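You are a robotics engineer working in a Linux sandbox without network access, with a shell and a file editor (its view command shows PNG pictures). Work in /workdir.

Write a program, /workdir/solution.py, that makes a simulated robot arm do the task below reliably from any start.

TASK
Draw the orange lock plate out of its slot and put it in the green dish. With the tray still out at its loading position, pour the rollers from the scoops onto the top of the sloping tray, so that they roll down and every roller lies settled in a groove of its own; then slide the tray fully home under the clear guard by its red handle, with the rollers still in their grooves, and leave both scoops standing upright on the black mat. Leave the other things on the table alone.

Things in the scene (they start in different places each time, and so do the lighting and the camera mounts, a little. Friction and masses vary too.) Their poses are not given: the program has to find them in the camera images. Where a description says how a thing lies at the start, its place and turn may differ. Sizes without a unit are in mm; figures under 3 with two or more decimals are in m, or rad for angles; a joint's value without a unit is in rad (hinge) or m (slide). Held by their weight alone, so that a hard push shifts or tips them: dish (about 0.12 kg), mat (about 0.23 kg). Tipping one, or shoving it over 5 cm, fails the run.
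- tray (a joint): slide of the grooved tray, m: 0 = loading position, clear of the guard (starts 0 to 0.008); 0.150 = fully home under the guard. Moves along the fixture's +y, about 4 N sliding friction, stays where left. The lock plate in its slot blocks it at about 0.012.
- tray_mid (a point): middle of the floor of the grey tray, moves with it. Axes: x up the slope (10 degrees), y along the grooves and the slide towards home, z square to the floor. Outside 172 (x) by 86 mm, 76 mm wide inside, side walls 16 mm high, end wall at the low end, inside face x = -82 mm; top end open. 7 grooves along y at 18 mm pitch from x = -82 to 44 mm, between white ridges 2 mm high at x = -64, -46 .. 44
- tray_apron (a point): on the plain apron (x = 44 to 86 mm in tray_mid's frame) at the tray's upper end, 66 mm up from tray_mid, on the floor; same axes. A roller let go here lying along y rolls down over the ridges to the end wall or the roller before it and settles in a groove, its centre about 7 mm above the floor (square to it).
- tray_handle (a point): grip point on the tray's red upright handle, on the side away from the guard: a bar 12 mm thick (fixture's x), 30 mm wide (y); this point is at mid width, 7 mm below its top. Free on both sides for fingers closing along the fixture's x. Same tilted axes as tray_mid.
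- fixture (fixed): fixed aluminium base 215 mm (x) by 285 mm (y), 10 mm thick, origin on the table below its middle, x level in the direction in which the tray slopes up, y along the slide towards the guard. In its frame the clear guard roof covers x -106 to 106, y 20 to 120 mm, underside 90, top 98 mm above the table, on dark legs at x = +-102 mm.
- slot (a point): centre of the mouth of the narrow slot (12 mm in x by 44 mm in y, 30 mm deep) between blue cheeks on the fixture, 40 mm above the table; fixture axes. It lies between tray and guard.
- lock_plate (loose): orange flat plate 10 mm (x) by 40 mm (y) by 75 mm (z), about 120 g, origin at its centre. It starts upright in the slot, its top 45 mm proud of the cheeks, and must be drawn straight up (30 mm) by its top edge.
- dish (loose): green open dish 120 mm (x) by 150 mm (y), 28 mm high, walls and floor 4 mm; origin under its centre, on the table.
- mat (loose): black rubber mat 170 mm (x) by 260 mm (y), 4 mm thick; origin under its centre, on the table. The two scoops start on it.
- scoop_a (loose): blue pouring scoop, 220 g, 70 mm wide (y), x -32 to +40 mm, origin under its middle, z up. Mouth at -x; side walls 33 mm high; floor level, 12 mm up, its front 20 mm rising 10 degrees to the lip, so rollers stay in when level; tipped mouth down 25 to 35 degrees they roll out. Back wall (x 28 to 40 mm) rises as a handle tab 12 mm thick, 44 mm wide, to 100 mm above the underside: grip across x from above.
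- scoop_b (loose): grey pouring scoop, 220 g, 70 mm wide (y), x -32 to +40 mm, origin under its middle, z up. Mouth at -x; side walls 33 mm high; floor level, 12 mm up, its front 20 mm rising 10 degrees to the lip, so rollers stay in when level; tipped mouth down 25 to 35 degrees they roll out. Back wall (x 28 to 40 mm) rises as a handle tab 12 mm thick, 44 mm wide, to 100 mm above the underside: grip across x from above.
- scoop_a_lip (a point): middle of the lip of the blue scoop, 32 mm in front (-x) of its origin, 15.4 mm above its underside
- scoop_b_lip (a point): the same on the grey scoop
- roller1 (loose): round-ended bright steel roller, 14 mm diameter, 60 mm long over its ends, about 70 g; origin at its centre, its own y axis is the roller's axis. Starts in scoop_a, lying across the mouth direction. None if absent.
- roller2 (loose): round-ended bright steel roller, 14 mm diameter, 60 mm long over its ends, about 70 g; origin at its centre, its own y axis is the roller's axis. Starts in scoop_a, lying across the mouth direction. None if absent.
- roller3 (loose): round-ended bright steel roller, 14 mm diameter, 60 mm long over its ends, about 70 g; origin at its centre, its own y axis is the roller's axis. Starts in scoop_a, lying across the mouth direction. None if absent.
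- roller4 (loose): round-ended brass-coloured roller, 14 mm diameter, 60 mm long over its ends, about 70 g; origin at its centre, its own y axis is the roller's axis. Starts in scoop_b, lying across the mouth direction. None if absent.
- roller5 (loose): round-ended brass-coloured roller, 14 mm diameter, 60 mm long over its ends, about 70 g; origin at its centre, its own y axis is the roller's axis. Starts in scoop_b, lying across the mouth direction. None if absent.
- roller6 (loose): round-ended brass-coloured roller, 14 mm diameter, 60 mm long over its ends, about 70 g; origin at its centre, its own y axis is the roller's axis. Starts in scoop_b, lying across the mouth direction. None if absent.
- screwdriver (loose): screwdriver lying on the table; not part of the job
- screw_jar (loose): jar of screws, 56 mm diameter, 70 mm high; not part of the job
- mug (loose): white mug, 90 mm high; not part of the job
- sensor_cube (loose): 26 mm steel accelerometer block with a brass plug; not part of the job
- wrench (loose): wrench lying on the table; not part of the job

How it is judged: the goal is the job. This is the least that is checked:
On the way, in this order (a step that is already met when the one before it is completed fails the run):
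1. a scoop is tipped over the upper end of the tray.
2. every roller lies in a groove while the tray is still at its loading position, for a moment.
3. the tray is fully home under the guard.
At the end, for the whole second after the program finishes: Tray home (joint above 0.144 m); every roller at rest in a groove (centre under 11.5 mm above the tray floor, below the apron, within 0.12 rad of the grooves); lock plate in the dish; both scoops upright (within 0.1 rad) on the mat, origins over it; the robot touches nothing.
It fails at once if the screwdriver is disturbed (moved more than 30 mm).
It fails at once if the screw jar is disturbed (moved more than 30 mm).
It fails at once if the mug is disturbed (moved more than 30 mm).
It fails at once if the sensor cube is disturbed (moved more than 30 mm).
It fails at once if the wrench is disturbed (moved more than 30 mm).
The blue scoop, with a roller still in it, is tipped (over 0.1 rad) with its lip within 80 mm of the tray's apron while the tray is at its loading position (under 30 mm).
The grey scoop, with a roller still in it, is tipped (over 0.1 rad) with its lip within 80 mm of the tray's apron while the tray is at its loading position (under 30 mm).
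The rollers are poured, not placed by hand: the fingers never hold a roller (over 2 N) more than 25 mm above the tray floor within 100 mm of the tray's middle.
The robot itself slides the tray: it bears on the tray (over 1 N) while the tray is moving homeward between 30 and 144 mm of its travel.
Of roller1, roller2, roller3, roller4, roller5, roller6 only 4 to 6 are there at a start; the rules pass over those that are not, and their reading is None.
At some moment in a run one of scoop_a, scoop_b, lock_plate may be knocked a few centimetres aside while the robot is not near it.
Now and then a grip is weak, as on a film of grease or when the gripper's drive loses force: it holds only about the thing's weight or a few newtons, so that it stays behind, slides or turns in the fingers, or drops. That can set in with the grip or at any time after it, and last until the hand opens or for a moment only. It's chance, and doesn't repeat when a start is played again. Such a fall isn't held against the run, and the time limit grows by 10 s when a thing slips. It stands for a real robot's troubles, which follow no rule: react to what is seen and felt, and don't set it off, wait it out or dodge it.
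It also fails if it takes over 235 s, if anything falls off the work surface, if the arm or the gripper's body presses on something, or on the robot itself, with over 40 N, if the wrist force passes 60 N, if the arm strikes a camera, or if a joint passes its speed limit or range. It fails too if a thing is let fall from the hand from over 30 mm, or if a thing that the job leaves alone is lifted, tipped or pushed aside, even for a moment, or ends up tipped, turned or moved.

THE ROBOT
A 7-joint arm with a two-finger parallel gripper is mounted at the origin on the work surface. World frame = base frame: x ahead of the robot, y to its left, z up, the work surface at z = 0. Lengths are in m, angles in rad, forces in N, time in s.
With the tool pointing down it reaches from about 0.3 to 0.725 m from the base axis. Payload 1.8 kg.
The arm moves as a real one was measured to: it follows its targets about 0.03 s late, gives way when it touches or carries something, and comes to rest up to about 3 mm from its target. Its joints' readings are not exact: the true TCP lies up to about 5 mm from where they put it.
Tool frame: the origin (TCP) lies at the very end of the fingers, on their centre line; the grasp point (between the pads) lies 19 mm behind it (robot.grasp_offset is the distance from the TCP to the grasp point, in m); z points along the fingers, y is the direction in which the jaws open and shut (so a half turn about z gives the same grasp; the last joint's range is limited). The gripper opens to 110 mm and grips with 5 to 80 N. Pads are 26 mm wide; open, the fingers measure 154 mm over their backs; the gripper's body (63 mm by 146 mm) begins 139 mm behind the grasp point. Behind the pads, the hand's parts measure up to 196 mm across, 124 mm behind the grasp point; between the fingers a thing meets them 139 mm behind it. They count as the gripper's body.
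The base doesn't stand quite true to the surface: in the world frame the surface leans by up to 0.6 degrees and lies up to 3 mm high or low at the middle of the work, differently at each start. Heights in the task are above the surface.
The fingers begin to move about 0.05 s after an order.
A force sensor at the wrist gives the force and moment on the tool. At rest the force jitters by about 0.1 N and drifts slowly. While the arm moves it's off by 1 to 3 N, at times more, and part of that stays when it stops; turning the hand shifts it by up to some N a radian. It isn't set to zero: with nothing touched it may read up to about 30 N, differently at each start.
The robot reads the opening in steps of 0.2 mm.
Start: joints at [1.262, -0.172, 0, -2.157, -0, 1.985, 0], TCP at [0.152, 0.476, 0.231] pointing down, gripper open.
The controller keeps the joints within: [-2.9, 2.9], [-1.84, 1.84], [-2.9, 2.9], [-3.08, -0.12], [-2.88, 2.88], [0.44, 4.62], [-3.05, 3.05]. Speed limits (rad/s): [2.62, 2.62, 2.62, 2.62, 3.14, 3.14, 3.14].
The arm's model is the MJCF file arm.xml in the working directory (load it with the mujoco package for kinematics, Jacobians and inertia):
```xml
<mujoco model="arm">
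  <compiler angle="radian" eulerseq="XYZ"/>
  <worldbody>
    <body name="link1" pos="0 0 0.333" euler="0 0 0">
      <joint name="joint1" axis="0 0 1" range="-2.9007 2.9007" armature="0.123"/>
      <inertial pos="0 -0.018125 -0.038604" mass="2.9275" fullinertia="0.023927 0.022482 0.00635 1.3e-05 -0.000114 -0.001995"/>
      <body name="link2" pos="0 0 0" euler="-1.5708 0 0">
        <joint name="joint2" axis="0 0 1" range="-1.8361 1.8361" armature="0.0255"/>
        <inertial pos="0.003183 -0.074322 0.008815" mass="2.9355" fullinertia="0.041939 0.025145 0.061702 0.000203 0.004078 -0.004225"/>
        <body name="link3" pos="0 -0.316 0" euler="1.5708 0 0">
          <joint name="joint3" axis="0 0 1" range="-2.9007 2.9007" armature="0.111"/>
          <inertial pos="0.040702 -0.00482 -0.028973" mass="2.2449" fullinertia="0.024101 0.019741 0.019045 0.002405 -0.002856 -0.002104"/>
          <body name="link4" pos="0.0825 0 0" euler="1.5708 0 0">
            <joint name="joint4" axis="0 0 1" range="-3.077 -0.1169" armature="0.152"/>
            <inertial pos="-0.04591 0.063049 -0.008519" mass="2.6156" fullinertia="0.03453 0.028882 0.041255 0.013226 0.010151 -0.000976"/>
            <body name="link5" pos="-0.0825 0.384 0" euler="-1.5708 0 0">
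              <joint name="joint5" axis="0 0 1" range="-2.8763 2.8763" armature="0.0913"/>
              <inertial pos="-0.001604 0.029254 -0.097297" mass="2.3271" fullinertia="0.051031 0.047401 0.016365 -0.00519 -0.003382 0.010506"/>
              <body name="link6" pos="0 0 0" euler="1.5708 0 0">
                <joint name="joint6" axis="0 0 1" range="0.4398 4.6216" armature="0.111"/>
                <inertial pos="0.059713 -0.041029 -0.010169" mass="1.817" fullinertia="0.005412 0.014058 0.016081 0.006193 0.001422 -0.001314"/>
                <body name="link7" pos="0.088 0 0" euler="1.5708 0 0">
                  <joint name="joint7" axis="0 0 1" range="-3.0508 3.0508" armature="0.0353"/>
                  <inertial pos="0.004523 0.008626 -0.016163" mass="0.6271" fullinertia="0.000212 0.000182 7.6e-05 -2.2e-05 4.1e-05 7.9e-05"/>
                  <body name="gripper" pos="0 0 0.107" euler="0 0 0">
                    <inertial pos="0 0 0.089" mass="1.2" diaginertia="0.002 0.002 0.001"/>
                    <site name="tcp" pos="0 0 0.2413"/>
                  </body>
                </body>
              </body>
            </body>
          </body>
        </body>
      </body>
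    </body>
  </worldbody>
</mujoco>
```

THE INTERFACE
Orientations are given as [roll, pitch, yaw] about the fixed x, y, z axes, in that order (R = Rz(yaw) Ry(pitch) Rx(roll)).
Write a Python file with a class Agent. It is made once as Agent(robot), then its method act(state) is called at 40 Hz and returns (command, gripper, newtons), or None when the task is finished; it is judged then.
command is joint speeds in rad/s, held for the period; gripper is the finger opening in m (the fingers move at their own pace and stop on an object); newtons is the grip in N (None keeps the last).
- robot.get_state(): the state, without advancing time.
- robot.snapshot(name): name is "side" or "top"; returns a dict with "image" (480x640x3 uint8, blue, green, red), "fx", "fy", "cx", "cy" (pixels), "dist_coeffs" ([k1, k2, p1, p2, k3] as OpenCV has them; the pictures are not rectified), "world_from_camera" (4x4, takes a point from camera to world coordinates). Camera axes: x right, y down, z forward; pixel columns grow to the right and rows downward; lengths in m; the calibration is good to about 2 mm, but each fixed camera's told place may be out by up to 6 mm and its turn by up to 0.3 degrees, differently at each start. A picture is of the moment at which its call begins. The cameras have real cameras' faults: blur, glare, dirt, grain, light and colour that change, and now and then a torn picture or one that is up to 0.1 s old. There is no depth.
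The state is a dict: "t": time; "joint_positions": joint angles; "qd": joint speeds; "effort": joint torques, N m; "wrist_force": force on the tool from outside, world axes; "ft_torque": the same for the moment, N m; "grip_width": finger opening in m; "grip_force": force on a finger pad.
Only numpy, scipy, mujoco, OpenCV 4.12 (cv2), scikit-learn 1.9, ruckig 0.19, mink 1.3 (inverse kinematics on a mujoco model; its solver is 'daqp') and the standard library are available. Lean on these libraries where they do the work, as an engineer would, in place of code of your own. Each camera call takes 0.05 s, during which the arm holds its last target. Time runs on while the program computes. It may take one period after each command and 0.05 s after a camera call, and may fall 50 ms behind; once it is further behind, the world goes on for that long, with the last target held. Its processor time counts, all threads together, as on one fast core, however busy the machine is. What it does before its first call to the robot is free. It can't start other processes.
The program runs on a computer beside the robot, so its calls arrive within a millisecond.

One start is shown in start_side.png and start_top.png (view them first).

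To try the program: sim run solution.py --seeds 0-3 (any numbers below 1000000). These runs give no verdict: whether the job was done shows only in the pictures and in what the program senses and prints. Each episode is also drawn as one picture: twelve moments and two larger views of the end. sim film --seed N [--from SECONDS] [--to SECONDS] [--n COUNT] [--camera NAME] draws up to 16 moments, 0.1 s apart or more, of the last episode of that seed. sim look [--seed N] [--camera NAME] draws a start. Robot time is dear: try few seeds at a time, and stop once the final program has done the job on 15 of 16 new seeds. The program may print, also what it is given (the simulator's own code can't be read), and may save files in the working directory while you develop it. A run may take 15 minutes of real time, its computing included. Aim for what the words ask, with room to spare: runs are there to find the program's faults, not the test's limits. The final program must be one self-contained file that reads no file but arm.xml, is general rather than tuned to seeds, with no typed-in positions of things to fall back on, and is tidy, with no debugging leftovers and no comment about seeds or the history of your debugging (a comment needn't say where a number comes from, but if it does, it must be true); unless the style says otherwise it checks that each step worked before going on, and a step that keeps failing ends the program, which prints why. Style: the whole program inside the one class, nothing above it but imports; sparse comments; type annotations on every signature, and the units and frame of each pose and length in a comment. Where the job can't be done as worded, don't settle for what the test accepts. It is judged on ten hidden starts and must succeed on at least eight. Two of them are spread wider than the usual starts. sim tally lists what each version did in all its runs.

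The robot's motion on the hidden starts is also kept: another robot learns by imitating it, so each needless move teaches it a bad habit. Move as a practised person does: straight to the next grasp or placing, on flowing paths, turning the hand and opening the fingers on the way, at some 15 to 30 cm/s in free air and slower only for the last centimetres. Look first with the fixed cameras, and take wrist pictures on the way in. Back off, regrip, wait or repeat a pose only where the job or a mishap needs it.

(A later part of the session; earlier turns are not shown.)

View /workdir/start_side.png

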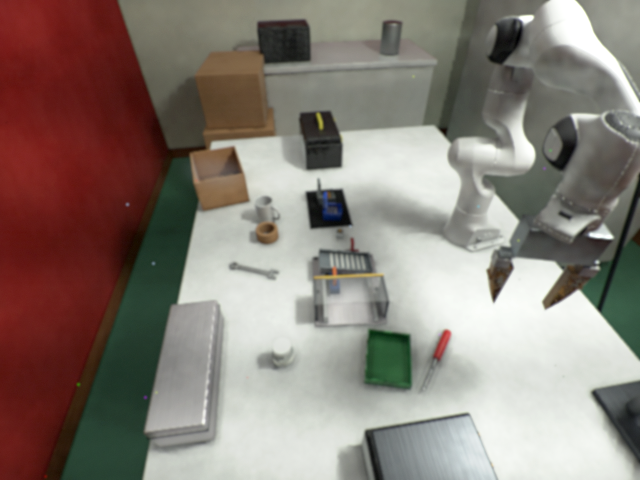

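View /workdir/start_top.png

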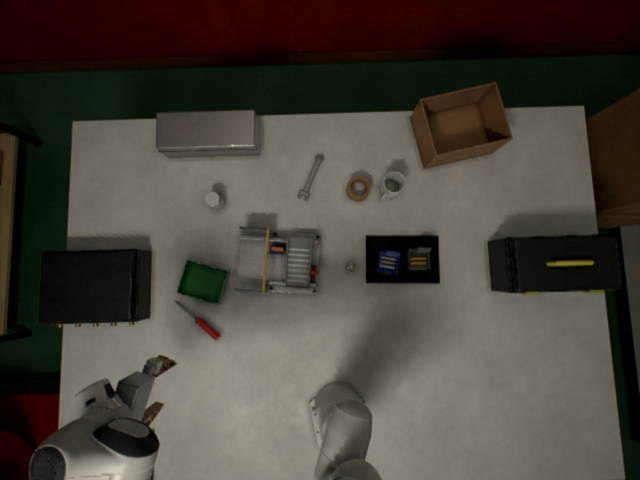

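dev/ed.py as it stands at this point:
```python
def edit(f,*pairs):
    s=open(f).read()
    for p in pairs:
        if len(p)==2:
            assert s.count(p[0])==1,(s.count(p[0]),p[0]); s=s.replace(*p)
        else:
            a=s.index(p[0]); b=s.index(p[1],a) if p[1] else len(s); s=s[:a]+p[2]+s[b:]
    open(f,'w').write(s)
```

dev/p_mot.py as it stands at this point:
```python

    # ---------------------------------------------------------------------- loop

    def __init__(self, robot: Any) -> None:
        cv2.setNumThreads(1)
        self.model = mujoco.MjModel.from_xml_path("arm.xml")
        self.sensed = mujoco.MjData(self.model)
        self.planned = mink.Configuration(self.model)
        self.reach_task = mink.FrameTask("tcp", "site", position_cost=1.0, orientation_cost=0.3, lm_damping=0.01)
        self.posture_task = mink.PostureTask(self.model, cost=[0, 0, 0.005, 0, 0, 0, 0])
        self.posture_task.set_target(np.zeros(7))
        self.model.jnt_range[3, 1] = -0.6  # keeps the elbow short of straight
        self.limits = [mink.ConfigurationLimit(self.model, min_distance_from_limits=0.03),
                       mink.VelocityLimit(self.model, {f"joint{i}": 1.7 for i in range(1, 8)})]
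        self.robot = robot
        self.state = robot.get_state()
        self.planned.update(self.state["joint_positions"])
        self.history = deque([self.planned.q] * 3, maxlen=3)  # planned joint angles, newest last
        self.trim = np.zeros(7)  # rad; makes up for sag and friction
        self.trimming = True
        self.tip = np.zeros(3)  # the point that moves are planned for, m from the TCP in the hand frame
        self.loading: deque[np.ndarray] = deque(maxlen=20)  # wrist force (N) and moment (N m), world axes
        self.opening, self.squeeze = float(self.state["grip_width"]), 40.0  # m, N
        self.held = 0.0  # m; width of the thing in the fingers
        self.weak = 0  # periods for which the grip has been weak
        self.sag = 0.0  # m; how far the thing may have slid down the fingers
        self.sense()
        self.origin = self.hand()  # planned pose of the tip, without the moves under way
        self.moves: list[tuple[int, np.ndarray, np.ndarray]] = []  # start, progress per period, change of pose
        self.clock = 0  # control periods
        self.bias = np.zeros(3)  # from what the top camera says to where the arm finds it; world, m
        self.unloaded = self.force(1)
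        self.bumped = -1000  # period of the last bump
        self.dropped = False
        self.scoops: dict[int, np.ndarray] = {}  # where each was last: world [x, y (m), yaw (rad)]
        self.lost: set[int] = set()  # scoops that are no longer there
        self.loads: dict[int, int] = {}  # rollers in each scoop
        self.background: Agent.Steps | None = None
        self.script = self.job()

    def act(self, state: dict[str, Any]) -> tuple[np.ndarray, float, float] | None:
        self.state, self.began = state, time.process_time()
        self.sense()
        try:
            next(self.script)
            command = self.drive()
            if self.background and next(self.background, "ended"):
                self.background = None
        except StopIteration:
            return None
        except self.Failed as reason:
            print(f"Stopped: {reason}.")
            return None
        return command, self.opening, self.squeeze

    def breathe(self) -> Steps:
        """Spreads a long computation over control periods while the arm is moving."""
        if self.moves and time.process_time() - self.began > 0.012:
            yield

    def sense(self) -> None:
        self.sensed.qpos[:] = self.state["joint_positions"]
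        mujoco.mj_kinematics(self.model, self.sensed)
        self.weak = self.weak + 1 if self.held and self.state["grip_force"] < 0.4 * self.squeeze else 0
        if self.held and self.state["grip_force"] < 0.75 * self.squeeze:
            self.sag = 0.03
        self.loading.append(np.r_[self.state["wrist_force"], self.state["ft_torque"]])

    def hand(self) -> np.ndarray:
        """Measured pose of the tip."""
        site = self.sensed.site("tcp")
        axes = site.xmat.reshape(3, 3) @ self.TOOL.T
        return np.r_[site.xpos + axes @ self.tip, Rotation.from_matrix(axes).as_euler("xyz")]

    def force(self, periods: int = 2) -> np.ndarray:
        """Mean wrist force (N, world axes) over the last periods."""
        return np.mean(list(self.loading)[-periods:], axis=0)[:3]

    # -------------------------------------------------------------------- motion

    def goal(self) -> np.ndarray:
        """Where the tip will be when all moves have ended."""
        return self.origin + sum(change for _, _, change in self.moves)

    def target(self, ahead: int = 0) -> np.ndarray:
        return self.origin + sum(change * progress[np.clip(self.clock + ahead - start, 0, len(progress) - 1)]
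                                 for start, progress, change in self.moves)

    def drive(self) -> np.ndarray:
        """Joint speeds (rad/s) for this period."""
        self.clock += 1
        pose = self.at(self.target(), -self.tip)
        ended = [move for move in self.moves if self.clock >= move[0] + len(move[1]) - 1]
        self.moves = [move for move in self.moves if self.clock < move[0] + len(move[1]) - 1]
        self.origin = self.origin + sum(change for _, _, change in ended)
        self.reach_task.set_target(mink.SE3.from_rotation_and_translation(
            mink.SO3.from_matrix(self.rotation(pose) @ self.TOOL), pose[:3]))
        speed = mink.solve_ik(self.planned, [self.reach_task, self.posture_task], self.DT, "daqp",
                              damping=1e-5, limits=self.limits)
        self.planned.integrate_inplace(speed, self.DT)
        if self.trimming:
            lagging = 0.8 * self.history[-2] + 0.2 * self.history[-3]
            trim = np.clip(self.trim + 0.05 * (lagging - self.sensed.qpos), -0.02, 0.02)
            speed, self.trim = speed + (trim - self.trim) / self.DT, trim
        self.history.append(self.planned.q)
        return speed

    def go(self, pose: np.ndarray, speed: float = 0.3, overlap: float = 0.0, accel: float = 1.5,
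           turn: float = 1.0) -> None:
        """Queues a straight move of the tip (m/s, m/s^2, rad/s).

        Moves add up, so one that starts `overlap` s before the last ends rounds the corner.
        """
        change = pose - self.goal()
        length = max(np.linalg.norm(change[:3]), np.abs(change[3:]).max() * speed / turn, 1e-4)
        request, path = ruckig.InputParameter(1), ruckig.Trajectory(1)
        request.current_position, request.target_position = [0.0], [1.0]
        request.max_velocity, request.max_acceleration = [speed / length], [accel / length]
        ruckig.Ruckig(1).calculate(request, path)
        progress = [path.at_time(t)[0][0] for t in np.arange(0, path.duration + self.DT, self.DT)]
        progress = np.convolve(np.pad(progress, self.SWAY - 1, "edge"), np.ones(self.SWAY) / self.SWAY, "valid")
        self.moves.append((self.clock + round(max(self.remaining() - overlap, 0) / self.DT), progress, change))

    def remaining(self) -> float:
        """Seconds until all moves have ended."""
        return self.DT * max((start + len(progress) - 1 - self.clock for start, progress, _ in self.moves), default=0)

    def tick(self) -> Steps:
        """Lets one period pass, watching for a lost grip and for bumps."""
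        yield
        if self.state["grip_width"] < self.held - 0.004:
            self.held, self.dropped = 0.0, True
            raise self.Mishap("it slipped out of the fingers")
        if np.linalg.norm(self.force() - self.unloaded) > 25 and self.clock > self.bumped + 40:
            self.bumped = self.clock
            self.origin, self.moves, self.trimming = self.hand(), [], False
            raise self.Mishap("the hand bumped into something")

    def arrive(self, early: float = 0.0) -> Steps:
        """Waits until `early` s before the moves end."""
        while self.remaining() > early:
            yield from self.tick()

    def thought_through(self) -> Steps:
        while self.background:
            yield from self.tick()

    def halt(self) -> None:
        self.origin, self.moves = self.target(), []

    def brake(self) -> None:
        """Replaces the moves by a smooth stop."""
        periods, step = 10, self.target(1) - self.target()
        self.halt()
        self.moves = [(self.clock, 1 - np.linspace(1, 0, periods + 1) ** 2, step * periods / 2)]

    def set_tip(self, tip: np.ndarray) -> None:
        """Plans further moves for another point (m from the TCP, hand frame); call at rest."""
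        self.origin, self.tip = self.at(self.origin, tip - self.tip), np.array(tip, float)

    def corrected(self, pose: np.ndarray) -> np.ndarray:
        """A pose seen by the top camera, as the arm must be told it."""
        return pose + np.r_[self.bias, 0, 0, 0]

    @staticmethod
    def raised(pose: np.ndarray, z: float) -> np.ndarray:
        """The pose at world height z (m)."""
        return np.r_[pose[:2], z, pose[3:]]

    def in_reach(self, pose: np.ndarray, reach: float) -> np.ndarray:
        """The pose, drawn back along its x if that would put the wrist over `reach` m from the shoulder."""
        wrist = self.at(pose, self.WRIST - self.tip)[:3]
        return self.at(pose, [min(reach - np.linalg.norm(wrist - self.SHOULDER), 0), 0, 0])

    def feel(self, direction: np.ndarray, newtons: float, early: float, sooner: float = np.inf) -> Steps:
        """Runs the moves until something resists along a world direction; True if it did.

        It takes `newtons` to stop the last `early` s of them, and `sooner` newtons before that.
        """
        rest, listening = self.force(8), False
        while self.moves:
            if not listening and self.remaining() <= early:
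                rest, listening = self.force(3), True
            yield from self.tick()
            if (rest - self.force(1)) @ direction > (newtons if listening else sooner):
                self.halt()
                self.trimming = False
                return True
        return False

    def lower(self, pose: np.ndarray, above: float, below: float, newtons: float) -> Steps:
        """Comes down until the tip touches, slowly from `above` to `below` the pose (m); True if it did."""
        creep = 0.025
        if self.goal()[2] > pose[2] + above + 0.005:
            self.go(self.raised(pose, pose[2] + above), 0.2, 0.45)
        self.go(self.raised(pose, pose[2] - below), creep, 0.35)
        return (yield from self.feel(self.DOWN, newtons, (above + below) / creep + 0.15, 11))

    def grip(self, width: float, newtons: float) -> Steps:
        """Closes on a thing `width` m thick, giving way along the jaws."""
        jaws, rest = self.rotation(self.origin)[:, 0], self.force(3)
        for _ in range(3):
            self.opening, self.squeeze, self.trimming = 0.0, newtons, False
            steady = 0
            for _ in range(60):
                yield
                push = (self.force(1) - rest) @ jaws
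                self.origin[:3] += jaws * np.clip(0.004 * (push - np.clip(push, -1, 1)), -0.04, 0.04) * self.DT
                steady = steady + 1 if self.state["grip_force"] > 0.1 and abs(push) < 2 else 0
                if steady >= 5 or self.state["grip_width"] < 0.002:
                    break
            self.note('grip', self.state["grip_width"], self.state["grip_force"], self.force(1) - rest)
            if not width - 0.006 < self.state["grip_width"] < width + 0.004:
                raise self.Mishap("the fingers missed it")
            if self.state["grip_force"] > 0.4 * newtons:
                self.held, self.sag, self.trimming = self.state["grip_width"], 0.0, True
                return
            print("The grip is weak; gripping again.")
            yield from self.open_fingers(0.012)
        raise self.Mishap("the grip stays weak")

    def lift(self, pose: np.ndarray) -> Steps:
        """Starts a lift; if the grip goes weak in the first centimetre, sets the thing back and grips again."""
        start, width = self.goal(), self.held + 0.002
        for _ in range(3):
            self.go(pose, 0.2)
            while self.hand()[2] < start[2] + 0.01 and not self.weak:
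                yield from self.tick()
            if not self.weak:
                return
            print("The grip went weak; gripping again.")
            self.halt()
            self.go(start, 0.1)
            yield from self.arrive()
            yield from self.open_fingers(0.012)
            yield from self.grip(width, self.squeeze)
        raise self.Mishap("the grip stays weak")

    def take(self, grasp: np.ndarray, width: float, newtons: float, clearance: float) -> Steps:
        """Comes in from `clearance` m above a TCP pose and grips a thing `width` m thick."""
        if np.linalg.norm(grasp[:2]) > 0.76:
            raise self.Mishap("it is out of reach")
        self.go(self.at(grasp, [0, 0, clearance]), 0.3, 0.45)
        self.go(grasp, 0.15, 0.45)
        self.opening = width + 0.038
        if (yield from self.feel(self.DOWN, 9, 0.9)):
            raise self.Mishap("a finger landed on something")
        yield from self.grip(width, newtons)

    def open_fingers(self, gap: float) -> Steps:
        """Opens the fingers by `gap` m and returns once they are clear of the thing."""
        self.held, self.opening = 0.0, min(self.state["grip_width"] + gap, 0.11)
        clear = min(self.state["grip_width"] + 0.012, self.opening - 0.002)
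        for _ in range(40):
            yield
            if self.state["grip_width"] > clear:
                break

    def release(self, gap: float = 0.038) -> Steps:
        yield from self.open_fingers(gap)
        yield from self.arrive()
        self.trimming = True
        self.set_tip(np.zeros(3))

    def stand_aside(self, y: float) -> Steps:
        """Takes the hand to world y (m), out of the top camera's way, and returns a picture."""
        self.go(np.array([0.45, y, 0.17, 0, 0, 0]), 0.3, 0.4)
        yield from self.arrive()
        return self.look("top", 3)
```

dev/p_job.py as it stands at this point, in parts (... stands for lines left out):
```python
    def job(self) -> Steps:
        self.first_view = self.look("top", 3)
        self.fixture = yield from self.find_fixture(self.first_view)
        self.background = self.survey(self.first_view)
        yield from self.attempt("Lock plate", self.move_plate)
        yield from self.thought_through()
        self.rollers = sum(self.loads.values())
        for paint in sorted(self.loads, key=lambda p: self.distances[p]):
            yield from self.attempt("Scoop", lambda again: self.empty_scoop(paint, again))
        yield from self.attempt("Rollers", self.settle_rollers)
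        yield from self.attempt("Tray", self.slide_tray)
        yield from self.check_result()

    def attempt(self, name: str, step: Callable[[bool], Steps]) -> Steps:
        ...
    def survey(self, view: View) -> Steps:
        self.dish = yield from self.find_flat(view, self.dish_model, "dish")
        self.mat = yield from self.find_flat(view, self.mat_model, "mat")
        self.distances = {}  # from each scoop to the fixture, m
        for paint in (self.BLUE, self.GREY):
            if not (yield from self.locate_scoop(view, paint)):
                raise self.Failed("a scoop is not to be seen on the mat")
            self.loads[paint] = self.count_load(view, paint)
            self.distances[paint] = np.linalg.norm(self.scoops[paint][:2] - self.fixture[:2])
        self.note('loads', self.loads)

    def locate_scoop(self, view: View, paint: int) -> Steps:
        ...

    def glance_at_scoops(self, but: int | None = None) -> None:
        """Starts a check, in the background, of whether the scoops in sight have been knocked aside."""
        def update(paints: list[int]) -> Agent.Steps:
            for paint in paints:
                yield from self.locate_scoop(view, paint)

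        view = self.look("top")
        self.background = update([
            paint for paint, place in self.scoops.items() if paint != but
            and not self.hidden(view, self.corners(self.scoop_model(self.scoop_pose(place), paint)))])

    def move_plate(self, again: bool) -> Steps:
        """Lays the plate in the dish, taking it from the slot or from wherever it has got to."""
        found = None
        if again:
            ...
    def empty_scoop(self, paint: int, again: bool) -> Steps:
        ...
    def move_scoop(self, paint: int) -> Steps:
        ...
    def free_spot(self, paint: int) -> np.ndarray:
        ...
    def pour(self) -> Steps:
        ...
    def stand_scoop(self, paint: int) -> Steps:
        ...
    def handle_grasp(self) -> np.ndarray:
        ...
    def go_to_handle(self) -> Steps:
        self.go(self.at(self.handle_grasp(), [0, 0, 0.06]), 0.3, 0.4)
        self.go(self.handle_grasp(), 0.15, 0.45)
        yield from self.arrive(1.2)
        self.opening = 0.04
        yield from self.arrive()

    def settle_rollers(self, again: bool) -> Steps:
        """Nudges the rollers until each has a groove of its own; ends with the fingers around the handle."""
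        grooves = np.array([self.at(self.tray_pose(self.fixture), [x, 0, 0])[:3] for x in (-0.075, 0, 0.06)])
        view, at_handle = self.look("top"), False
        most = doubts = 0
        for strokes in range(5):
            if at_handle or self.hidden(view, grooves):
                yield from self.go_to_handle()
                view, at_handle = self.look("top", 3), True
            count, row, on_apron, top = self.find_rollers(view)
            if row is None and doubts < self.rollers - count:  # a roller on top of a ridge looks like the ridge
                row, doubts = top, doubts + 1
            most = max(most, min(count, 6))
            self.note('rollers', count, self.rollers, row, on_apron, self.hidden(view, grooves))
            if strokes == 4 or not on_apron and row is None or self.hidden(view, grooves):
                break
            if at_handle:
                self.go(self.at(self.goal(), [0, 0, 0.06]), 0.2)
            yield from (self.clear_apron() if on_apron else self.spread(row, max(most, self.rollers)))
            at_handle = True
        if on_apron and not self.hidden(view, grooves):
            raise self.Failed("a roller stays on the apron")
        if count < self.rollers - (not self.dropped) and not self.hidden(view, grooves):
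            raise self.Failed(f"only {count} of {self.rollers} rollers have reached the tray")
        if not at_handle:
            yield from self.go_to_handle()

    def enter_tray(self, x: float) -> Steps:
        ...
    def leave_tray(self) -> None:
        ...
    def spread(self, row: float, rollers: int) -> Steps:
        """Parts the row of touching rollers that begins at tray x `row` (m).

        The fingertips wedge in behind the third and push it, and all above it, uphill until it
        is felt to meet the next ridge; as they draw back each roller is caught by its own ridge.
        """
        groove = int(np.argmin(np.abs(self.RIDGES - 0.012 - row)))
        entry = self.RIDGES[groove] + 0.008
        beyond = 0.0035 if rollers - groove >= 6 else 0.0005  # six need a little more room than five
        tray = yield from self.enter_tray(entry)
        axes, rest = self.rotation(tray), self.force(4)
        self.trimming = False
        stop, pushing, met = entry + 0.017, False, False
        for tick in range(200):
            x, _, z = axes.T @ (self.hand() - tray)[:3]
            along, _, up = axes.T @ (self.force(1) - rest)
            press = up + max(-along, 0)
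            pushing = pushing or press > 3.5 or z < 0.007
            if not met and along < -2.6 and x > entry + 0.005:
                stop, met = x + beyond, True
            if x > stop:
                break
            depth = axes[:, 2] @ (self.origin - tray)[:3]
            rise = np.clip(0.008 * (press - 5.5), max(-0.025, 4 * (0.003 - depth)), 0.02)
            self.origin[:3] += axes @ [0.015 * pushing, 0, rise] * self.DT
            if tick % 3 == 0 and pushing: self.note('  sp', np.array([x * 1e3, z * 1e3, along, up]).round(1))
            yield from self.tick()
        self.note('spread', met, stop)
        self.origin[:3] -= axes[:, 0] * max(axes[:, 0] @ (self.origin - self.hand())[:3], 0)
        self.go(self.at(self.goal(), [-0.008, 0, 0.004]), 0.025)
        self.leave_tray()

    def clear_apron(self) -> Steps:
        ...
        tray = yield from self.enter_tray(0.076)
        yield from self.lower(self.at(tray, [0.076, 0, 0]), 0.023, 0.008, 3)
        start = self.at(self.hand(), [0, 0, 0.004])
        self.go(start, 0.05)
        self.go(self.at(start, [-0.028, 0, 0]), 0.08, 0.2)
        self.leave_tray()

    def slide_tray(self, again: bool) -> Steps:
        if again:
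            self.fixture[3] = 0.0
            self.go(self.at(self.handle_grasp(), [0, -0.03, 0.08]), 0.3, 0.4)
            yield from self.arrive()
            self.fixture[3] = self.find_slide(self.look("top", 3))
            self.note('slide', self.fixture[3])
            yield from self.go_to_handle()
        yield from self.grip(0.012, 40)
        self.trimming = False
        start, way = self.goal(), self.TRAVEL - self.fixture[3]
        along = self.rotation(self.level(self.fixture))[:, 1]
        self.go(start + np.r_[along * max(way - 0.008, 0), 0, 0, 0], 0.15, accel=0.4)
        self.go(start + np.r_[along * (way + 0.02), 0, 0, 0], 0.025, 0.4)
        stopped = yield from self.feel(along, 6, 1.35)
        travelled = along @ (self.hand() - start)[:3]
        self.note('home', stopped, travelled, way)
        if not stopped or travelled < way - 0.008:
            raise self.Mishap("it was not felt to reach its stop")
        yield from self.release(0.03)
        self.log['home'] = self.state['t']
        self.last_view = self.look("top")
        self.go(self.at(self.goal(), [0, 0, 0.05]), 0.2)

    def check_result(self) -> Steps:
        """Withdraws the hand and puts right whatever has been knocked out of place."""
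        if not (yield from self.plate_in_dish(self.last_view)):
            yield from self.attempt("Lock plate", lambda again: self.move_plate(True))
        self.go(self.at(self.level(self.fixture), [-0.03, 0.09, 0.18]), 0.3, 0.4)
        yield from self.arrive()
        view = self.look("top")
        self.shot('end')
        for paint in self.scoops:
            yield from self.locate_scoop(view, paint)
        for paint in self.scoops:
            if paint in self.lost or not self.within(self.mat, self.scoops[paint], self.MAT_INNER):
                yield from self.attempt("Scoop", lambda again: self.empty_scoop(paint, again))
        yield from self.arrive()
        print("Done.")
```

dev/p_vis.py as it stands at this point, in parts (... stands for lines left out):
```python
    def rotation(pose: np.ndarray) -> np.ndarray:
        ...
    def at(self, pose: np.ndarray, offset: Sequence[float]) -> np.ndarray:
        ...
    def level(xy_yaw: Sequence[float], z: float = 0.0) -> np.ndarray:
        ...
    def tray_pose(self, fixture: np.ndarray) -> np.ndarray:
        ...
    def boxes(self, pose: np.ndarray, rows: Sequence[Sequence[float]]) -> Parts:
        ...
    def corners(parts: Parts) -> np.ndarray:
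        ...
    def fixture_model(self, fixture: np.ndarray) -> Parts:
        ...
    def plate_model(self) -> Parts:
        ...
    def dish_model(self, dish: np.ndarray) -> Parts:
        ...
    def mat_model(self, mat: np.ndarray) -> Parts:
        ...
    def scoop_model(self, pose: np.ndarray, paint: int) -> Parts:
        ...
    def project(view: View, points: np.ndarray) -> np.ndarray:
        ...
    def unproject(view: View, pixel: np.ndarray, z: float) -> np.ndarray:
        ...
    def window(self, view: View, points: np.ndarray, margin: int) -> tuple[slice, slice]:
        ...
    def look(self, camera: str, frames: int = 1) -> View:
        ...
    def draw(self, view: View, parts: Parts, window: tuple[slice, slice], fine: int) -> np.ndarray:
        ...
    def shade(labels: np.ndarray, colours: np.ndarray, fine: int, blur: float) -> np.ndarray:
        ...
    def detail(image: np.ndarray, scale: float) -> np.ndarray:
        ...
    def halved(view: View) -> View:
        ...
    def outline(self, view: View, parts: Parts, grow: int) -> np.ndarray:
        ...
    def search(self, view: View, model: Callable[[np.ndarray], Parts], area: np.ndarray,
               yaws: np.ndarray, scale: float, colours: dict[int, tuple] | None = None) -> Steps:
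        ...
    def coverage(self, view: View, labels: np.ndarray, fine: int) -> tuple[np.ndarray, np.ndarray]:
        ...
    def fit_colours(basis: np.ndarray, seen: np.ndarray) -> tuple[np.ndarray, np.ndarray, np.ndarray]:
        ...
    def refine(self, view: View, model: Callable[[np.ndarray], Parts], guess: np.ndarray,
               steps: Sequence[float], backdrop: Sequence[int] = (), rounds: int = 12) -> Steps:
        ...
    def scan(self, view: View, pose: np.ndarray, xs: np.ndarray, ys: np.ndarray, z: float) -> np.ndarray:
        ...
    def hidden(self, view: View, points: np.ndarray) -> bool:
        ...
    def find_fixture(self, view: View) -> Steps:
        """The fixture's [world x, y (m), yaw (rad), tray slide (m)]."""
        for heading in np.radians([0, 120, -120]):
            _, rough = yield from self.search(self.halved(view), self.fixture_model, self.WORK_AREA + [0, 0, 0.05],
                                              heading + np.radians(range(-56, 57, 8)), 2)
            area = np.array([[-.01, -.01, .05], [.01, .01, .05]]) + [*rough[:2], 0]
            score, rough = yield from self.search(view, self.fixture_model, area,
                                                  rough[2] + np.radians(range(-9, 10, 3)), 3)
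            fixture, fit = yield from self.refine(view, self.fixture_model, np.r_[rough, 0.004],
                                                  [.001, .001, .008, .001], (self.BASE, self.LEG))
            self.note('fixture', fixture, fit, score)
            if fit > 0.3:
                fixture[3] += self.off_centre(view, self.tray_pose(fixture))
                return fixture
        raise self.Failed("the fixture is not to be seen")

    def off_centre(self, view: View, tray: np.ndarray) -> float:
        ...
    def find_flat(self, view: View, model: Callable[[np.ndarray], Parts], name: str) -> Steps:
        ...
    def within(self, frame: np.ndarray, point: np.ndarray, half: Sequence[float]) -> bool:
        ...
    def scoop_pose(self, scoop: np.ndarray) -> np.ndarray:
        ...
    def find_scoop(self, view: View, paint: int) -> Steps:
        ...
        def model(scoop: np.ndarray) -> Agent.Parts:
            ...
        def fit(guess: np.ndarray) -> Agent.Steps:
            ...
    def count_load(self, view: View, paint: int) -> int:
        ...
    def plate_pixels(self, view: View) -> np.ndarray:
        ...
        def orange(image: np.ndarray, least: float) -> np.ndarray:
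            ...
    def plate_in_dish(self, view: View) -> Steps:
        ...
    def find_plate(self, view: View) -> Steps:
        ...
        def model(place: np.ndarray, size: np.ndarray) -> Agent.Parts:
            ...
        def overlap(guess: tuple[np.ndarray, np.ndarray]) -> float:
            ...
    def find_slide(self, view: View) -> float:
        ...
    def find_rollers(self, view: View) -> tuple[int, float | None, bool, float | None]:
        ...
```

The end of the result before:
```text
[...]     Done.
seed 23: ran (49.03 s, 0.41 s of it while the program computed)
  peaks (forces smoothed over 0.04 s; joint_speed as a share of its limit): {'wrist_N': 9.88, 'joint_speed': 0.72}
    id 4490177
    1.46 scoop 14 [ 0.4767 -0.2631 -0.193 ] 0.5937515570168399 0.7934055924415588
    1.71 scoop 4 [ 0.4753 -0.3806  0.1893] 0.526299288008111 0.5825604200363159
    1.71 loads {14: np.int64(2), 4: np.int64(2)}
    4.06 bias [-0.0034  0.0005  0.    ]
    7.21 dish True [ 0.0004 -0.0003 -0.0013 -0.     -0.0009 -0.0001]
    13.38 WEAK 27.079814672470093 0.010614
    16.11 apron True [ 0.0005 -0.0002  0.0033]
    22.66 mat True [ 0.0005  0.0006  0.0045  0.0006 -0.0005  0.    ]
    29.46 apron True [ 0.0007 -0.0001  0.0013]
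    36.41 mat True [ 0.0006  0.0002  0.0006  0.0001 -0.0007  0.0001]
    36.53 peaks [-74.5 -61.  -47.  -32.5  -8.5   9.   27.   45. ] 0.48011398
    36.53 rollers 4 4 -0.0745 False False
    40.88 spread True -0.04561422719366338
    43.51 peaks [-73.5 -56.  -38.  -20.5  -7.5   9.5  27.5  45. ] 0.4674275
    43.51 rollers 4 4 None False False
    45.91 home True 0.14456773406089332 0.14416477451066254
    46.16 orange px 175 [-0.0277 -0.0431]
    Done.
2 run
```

```bash
cd /workdir/dev; python - <<'E'
from ed import edit
edit('p_mot.py',
("""        self.reach_task = mink.FrameTask("tcp", "site", position_cost=1.0, orientation_cost=0.3, lm_damping=0.01)
""","""        self.reach_task = mink.FrameTask("tcp", "site", position_cost=1.0, orientation_cost=0.3, lm_damping=0.01)
"""),
("        self.robot = robot\n        self.state = robot.get_state()\n","\n        self.robot = robot\n        self.state = robot.get_state()\n        self.began = 0.0  # processor time at the start of this period, s\n"),
("        self.bias = np.zeros(3)  #","    def act(",'''        self.unloaded = self.force(1)  # N, world axes
        self.bumped = -1000  # period of the last bump
        self.dropped = False

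        self.bias = np.zeros(3)  # from what the top camera says to where the arm finds it; world, m
        self.first_view: Agent.View = {}
        self.fixture = np.zeros(4)  # world [x, y (m), yaw (rad)] and the tray's slide (m), once found
        self.dish, self.mat = np.zeros(3), np.zeros(3)  # world [x, y (m), yaw (rad)], once found
        self.scoops: dict[int, np.ndarray] = {}  # by paint, where each was last: world [x, y (m), yaw (rad)]
        self.lost: set[int] = set()  # scoops that are no longer there
        self.loads: dict[int, int] = {}  # rollers in each scoop
        self.background: Agent.Steps | None = None  # vision that runs while the arm moves
        self.script = self.job()

'''),
("    def hand(self) -> np.ndarray:\n        \"\"\"Measured pose of the tip.\"\"\"","    def hand(self) -> np.ndarray:\n        \"\"\"Measured world pose of the tip.\"\"\""),
('"""Where the tip will be when all moves have ended."""','"""World pose of the tip when all moves have ended."""'),
("    def target(self, ahead: int = 0) -> np.ndarray:\n","    def target(self, ahead: int = 0) -> np.ndarray:\n        \"\"\"Planned world pose of the tip, some periods ahead.\"\"\"\n"),
('"""Queues a straight move of the tip (m/s, m/s^2, rad/s).','"""Queues a straight move of the tip to a world pose; limits in m/s, m/s^2 and rad/s.'),
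("Starts a lift; if the grip goes weak in the first centimetre, sets the thing back and grips again.","Starts a lift to a world pose; if the grip goes weak at once, sets the thing back and grips again."),
)
edit('p_job.py',
("        self.rollers = sum(self.loads.values())\n        for paint in sorted(self.loads, key=lambda p: self.distances[p]):",
 "        rollers = sum(self.loads.values())\n        for paint in sorted(self.scoops, key=lambda p: np.linalg.norm(self.scoops[p][:2] - self.fixture[:2])):"),
('''self.attempt("Rollers", self.settle_rollers)
        yield from self.attempt("Tray", self.slide_tray)
        yield from self.check_result()''','''self.attempt("Rollers", lambda again: self.settle_rollers(rollers))
        view = yield from self.attempt("Tray", self.slide_tray)
        yield from self.check_result(view)
        print("Done.")'''),
("        self.distances = {}  # from each scoop to the fixture, m\n",""),
("            self.distances[paint] = np.linalg.norm(self.scoops[paint][:2] - self.fixture[:2])\n",""),
("def settle_rollers(self, again: bool)","def settle_rollers(self, rollers: int)"),
("        self.last_view = self.look(\"top\")\n        self.go(self.at(self.goal(), [0, 0, 0.05]), 0.2)\n","        view = self.look(\"top\")\n        self.go(self.at(self.goal(), [0, 0, 0.05]), 0.2)\n        return view\n"),
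("    def slide_tray(self, again: bool) -> Steps:\n","    def slide_tray(self, again: bool) -> Steps:\n        \"\"\"Pushes the tray home until its stop is felt; returns a picture taken there.\"\"\"\n"),
("def check_result(self)","def check_result(self, view: View)"),("self.last_view","view"),
('        yield from self.arrive()\n        print("Done.")','        yield from self.arrive()'),
("for tick in range(200)","for _ in range(200)"),
("            if tick % 3 == 0 and pushing: self.note('  sp', np.array([x * 1e3, z * 1e3, along, up]).round(1))\n",""),
)
s=open('p_job.py').read().replace('self.rollers','rollers'); open('p_job.py','w').write(s)
E
cat > fin.py <<'E'
import re
s=''.join(open(f'/workdir/dev/p_{p}.py').read() for p in('head','mot','job','vis'))
s=''.join(l for l in s.splitlines(True) if not re.match(r"\s*self\.(note\(|shot\(|log\[)",l))
s=s.replace("score, rough = yield from self.search(view, self.fixture_model","_, rough = yield from self.search(view, self.fixture_model").replace("area,\n                                                  rough[2]","area,\n                                              rough[2]")
open('/workdir/solution.py','w').write(s.rstrip()+'\n')
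E
python fin.py; awk 'length>120{print FILENAME":"NR": "length}' ../solution.py; wc -l ../solution.py; python -m pyflakes ../solution.py; sed -n '/--- job/,/--- geometry/p' ../solution.py
```

```text
../solution.py:1062: 126
1127 ../solution.py
    # ----------------------------------------------------------------------- job

    def job(self) -> Steps:
        self.first_view = self.look("top", 3)
        self.fixture = yield from self.find_fixture(self.first_view)
        self.background = self.survey(self.first_view)
        yield from self.attempt("Lock plate", self.move_plate)
        yield from self.thought_through()
        rollers = sum(self.loads.values())
        for paint in sorted(self.scoops, key=lambda p: np.linalg.norm(self.scoops[p][:2] - self.fixture[:2])):
            yield from self.attempt("Scoop", lambda again: self.empty_scoop(paint, again))
        yield from self.attempt("Rollers", lambda again: self.settle_rollers(rollers))
        view = yield from self.attempt("Tray", self.slide_tray)
        yield from self.check_result(view)
        print("Done.")

    def attempt(self, name: str, step: Callable[[bool], Steps]) -> Steps:
        """Runs a step, telling it whether an earlier try went wrong."""
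        for tries in range(5):
            try:
                if tries:
                    self.brake()
                    yield from self.release(max(0.05 - self.state["grip_width"], 0.012))
                    self.go(self.raised(self.goal(), max(self.goal()[2], 0.15)), 0.2)
                return (yield from step(tries > 0))
            except self.Mishap as trouble:
                reason = f"{name}: {trouble}"
                print(f"{reason}.")
        raise self.Failed(f"{reason}, and trying again does not help")

    def survey(self, view: View) -> Steps:
        self.dish = yield from self.find_flat(view, self.dish_model, "dish")
        self.mat = yield from self.find_flat(view, self.mat_model, "mat")
        for paint in (self.BLUE, self.GREY):
            if not (yield from self.locate_scoop(view, paint)):
                raise self.Failed("a scoop is not to be seen on the mat")
            self.loads[paint] = self.count_load(view, paint)

    def locate_scoop(self, view: View, paint: int) -> Steps:
        """Updates the scoop's place; True if it was found."""
        place = yield from self.find_scoop(view, paint)
        if place is None:
            self.lost.add(paint)
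        else:
            self.scoops[paint] = place
            self.lost.discard(paint)
        return place is not None

    def glance_at_scoops(self, but: int | None = None) -> None:
        """Starts a check, in the background, of whether the scoops in sight have been knocked aside."""
        def update(paints: list[int]) -> Agent.Steps:
            for paint in paints:
                yield from self.locate_scoop(view, paint)

        view = self.look("top")
        self.background = update([
            paint for paint, place in self.scoops.items() if paint != but
            and not self.hidden(view, self.corners(self.scoop_model(self.scoop_pose(place), paint)))])

    def move_plate(self, again: bool) -> Steps:
        """Lays the plate in the dish, taking it from the slot or from wherever it has got to."""
        found = None
        if again:
            view = yield from self.stand_aside(self.fixture[1] - 0.35)
            yield from self.thought_through()
            if (yield from self.plate_in_dish(view)):
                self.glance_at_scoops()
                return
            found = yield from self.find_plate(view)
        slot = self.at(self.level(self.fixture), self.PLATE_TOP - [0, 0.002, self.PLATE[2]])
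        plate, size = found or (slot, self.PLATE)
        depth = max(size[2] - 0.030, 0.002)  # of the underside below the TCP
        grasp = self.corrected(self.at(plate, [0, 0, depth]))
        if depth > 0.02:
            yield from self.take(grasp, size[0], 40, 0.09)
        else:
            self.opening = size[0] + 0.03
            self.go(self.raised(grasp, 0.15), 0.3, 0.45)
            if (yield from self.lower(grasp, 0.02, 0.008, 4)):
                self.go(self.at(self.hand(), [0, 0, 0.002]), 0.03)
                yield from self.arrive()
            yield from self.grip(size[0], 40)
        if not found:
            jaws = self.rotation(grasp)[:, 0]
            self.bias += jaws * ((self.hand() - grasp)[:3] @ jaws)
        self.set_tip([0, 0, -depth])
        yield from self.lift(self.raised(self.goal(), max(self.CARRY, plate[2] + 0.03)))
        yield from self.thought_through()
        # A plate held upright is leaned back over its lower edge, so that it sinks flat as the fingers open.
        spot = self.corrected(self.level([*self.dish[:2], plate[5]], 0.004))
        if depth > 0.005:
            spot = self.at(spot, [size[2] / 2 - 0.004, 0, 0.002]) + [0, 0, 0, 0, -0.5, 0]
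        self.go(self.raised(spot, self.goal()[2]), 0.3, 0.4, turn=0.7)
        touched = yield from self.lower(spot, 0.012, 0.012, 3)
        yield from self.release(0.042 if depth > 0.005 else 0.015)
        self.glance_at_scoops()
        self.go(self.at(self.goal(), [0, 0, 0.05]), 0.15)
        self.go(self.raised(self.goal(), 0.15) * [1, 1, 1, 0, 0.5, 1], 0.3, 0.45)
        if not touched:
            raise self.Mishap("it did not touch down in the dish")

    def empty_scoop(self, paint: int, again: bool) -> Steps:
        """Pours the scoop if it is still full, and stands it on the mat."""
        yield from self.thought_through()
        if again or paint in self.lost:
            view = yield from self.stand_aside(self.fixture[1] + 0.2)
            if not (yield from self.locate_scoop(view, paint)):
                raise self.Mishap("it is not to be seen standing upright")
            if not self.loads[paint] and self.within(self.mat, self.scoops[paint], self.MAT_INNER):
                return
        yield from self.move_scoop(paint)

    def move_scoop(self, paint: int) -> Steps:
        place = self.corrected(self.scoop_pose(self.scoops[paint]))
        yield from self.take(self.at(place, self.HOLD), 0.012, 60, 0.095)
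        hold = self.rotation(place).T @ (self.hand() - place)[:3]
        self.set_tip(self.TOE - [self.HOLD[0], *hold[1:]])
        try:
            yield from self.lift(self.raised(self.goal(), self.CARRY) + [0, 0, 0, 0, 0.04, 0])  # mouth a little up
            if self.loads[paint]:
                yield from self.pour()
                self.loads[paint] = 0
                self.glance_at_scoops(but=paint)
            yield from self.stand_scoop(paint)
        except self.Mishap:
            if self.held:
                self.brake()
                yield from self.stand_scoop(paint)
            else:
                self.scoops[paint] = (self.at(self.hand(), -self.TOE) - np.r_[self.bias, 0, 0, 0])[[0, 1, 5]]
            raise

    def free_spot(self, paint: int) -> np.ndarray:
        """World [x, y (m), yaw (rad)] well inside the mat, near the scoop and clear of the other one."""
        spots = np.array([self.at(self.level(self.mat), [x, y, 0])[[0, 1, 5]]
                          for x in (-0.03, 0, 0.03) for y in np.linspace(-0.075, 0.075, 11)])
        cost = (np.linalg.norm(spots[:, :2] - self.mat[:2], axis=1)
                + np.linalg.norm(spots[:, :2] - self.scoops[paint][:2], axis=1) / 4)
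        cost += 3 * np.maximum(np.linalg.norm(spots[:, :2], axis=1) - 0.69, 0)
        if self.loads[paint]:  # a full scoop goes back to where it stood, if that is still free
            spots, cost = np.vstack([spots, self.scoops[paint]]), np.r_[cost, -0.2]
        for other, place in self.scoops.items():
            if other != paint:
                cost += 20 * np.maximum(0.11 - np.linalg.norm(spots[:, :2] - place[:2], axis=1), 0)
        return spots[np.argmin(cost)]

    def pour(self) -> Steps:
        """Rests the scoop's toe on the apron, between the tray's walls, and tips it slowly."""
        tray = self.corrected(self.tray_pose(self.fixture))
        toe = self.at(tray, [0.076, 0, 0])
        toe[4] = -0.05
        self.go(self.in_reach(np.r_[toe[:2], self.CARRY, 0, 0.04, toe[5]], 0.69), 0.25, 0.45, 0.7)
        allowed = 0.0
        while self.remaining() > 0.45:
            if self.sag > allowed:
                self.go(self.in_reach(self.at(self.goal(), [0, 0, self.sag]), 0.69), 0.2, np.inf)
                allowed = self.sag
            yield from self.tick()
            if self.weak > 4:
                raise self.Mishap("the grip is weak")
        self.go(self.in_reach(np.r_[toe[:2], toe[2] + 0.028 + self.sag / 3, 0, 0, toe[5]], 0.70), 0.15, 0.45)
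        side, shifts = 0.0, [0.004, -0.004, 0.008]
        goal = toe
        while True:
            touched = yield from self.lower(goal, self.goal()[2] - toe[2], 0.010, 3)
            height = self.hand()[2] - toe[2]
            if touched and height < 0.0115:
                break
            if self.sag and touched:
                raise self.Mishap("it has slid in the fingers")
            if not touched or not shifts or height > 0.026:
                raise self.Mishap("it does not sit on the apron")
            if not side:
                # The moment about the tray's x, less that of the sideways force, tells which wall it is on.
                yield from self.tick()
                loading = np.array(self.loading)
                force, moment = (loading[-2:].mean(0) - loading[-12:-5].mean(0)).reshape(2, 3) @ self.rotation(tray)
                side = -np.copysign(1, moment[0] - 0.3 * force[1])
            goal = self.at(toe, [0, side * shifts.pop(0), 0])
            self.trimming = True
            self.go(self.raised(self.goal(), self.hand()[2] + 0.004), 0.05)
            self.go(self.raised(goal, self.goal()[2]), 0.05, 0.3)
            yield from self.arrive(0.3)
        self.trimming, self.sag = True, np.clip(height, 0, self.sag)
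        goal = self.raised(goal, self.hand()[2] + 0.001)
        for pitch, turn in ((-0.1, 0.15), (-0.25, 0.07), (-0.45, 0.35)):
            goal[4] = pitch
            self.go(goal, 0.03, 0.4, turn=turn)
        yield from self.arrive()

    def stand_scoop(self, paint: int) -> Steps:
        """Puts the scoop down on the mat."""
        sag = self.sag
        for _ in range(3):
            self.trimming = True
            clear = self.raised(self.goal(), self.CARRY + sag) * [1, 1, 1, 1, 0.6, 1]
            self.go(self.in_reach(clear, 0.70), 0.2, turn=0.5)
            yield from self.thought_through()
            spot = self.free_spot(paint)
            toe = self.corrected(self.at(self.scoop_pose(spot), self.TOE))
            self.go(self.raised(toe, self.CARRY + sag), 0.3, 0.45, 0.7 if self.loads[paint] else 1.5, 0.6)
            touched = yield from self.lower(toe, 0.012 + sag, 0.012, 4)
            if not touched or self.hand()[2] < toe[2] + max(0.026, 0.012 + sag):
                break
            print("Something is in the way on the mat.")
            self.go(self.raised(self.goal(), self.CARRY + sag), 0.2)
            view = yield from self.stand_aside(self.fixture[1] + 0.15)
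            yield from self.locate_scoop(view, self.BLUE + self.GREY - paint)
            sag = 0.03
        else:
            raise self.Failed("there is no room for the scoop on the mat")
        yield from self.release()
        self.go(self.raised(self.goal(), 0.145))
        self.scoops[paint] = spot
        if not touched:
            raise self.Mishap("it did not touch down on the mat")

    def handle_grasp(self) -> np.ndarray:
        """TCP pose on the handle, leaning back from the guard, which also lets the camera see the tray."""
        pose = self.at(self.level(self.fixture), self.HANDLE_TOP + [0, self.fixture[3], -0.022])
        pose[3] = 0.5
        return self.corrected(pose)

    def go_to_handle(self) -> Steps:
        self.go(self.at(self.handle_grasp(), [0, 0, 0.06]), 0.3, 0.4)
        self.go(self.handle_grasp(), 0.15, 0.45)
        yield from self.arrive(1.2)
        self.opening = 0.04
        yield from self.arrive()

    def settle_rollers(self, rollers: int) -> Steps:
        """Nudges the rollers until each has a groove of its own; ends with the fingers around the handle."""
        grooves = np.array([self.at(self.tray_pose(self.fixture), [x, 0, 0])[:3] for x in (-0.075, 0, 0.06)])
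        view, at_handle = self.look("top"), False
        most = doubts = 0
        for strokes in range(5):
            if at_handle or self.hidden(view, grooves):
                yield from self.go_to_handle()
                view, at_handle = self.look("top", 3), True
            count, row, on_apron, top = self.find_rollers(view)
            if row is None and doubts < rollers - count:  # a roller on top of a ridge looks like the ridge
                row, doubts = top, doubts + 1
            most = max(most, min(count, 6))
            if strokes == 4 or not on_apron and row is None or self.hidden(view, grooves):
                break
            if at_handle:
                self.go(self.at(self.goal(), [0, 0, 0.06]), 0.2)
            yield from (self.clear_apron() if on_apron else self.spread(row, max(most, rollers)))
            at_handle = True
        if on_apron and not self.hidden(view, grooves):
            raise self.Failed("a roller stays on the apron")
        if count < rollers - (not self.dropped) and not self.hidden(view, grooves):
            raise self.Failed(f"only {count} of {rollers} rollers have reached the tray")
        if not at_handle:
            yield from self.go_to_handle()

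    def enter_tray(self, x: float) -> Steps:
        """Brings the closed fingertips to just above the rollers at tray x (m); returns the tray's pose."""
        tray = self.corrected(self.tray_pose(self.fixture))
        self.go(self.raised(self.at(tray, [x, 0, 0.09]), 0.135), 0.3, 0.45)
        self.go(self.at(tray, [x, 0, 0.023]), 0.2, 0.45)
        yield from self.arrive(1.1)
        self.opening, self.squeeze = 0.0, 20.0
        yield from self.arrive()
        return tray

    def leave_tray(self) -> None:
        self.trimming = True
        self.go(self.raised(self.goal(), 0.125), 0.15, 0.25)

    def spread(self, row: float, rollers: int) -> Steps:
        """Parts the row of touching rollers that begins at tray x `row` (m).

        The fingertips wedge in behind the third and push it, and all above it, uphill until it
        is felt to meet the next ridge; as they draw back each roller is caught by its own ridge.
        """
        groove = int(np.argmin(np.abs(self.RIDGES - 0.012 - row)))
        entry = self.RIDGES[groove] + 0.008
        beyond = 0.0035 if rollers - groove >= 6 else 0.0005  # six need a little more room than five
        tray = yield from self.enter_tray(entry)
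        axes, rest = self.rotation(tray), self.force(4)
        self.trimming = False
        stop, pushing, met = entry + 0.017, False, False
        for _ in range(200):
            x, _, z = axes.T @ (self.hand() - tray)[:3]
            along, _, up = axes.T @ (self.force(1) - rest)
            press = up + max(-along, 0)
            pushing = pushing or press > 3.5 or z < 0.007
            if not met and along < -2.6 and x > entry + 0.005:
                stop, met = x + beyond, True
            if x > stop:
                break
            depth = axes[:, 2] @ (self.origin - tray)[:3]
            rise = np.clip(0.008 * (press - 5.5), max(-0.025, 4 * (0.003 - depth)), 0.02)
            self.origin[:3] += axes @ [0.015 * pushing, 0, rise] * self.DT
            yield from self.tick()
        self.origin[:3] -= axes[:, 0] * max(axes[:, 0] @ (self.origin - self.hand())[:3], 0)
        self.go(self.at(self.goal(), [-0.008, 0, 0.004]), 0.025)
        self.leave_tray()

    def clear_apron(self) -> Steps:
        """Pushes a roller that has stopped on the apron over the top ridge."""
        tray = yield from self.enter_tray(0.076)
        yield from self.lower(self.at(tray, [0.076, 0, 0]), 0.023, 0.008, 3)
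        start = self.at(self.hand(), [0, 0, 0.004])
        self.go(start, 0.05)
        self.go(self.at(start, [-0.028, 0, 0]), 0.08, 0.2)
        self.leave_tray()

    def slide_tray(self, again: bool) -> Steps:
        """Pushes the tray home until its stop is felt; returns a picture taken there."""
        if again:
            self.fixture[3] = 0.0
            self.go(self.at(self.handle_grasp(), [0, -0.03, 0.08]), 0.3, 0.4)
            yield from self.arrive()
            self.fixture[3] = self.find_slide(self.look("top", 3))
            yield from self.go_to_handle()
        yield from self.grip(0.012, 40)
        self.trimming = False
        start, way = self.goal(), self.TRAVEL - self.fixture[3]
        along = self.rotation(self.level(self.fixture))[:, 1]
        self.go(start + np.r_[along * max(way - 0.008, 0), 0, 0, 0], 0.15, accel=0.4)
        self.go(start + np.r_[along * (way + 0.02), 0, 0, 0], 0.025, 0.4)
        stopped = yield from self.feel(along, 6, 1.35)
        travelled = along @ (self.hand() - start)[:3]
        if not stopped or travelled < way - 0.008:
            raise self.Mishap("it was not felt to reach its stop")
        yield from self.release(0.03)
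        view = self.look("top")
        self.go(self.at(self.goal(), [0, 0, 0.05]), 0.2)
        return view

    def check_result(self, view: View) -> Steps:
        """Withdraws the hand and puts right whatever has been knocked out of place."""
        if not (yield from self.plate_in_dish(view)):
            yield from self.attempt("Lock plate", lambda again: self.move_plate(True))
        self.go(self.at(self.level(self.fixture), [-0.03, 0.09, 0.18]), 0.3, 0.4)
        yield from self.arrive()
        view = self.look("top")
        for paint in self.scoops:
            yield from self.locate_scoop(view, paint)
        for paint in self.scoops:
            if paint in self.lost or not self.within(self.mat, self.scoops[paint], self.MAT_INNER):
                yield from self.attempt("Scoop", lambda again: self.empty_scoop(paint, again))
        yield from self.arrive()

    # ------------------------------------------------------------------ geometry
```

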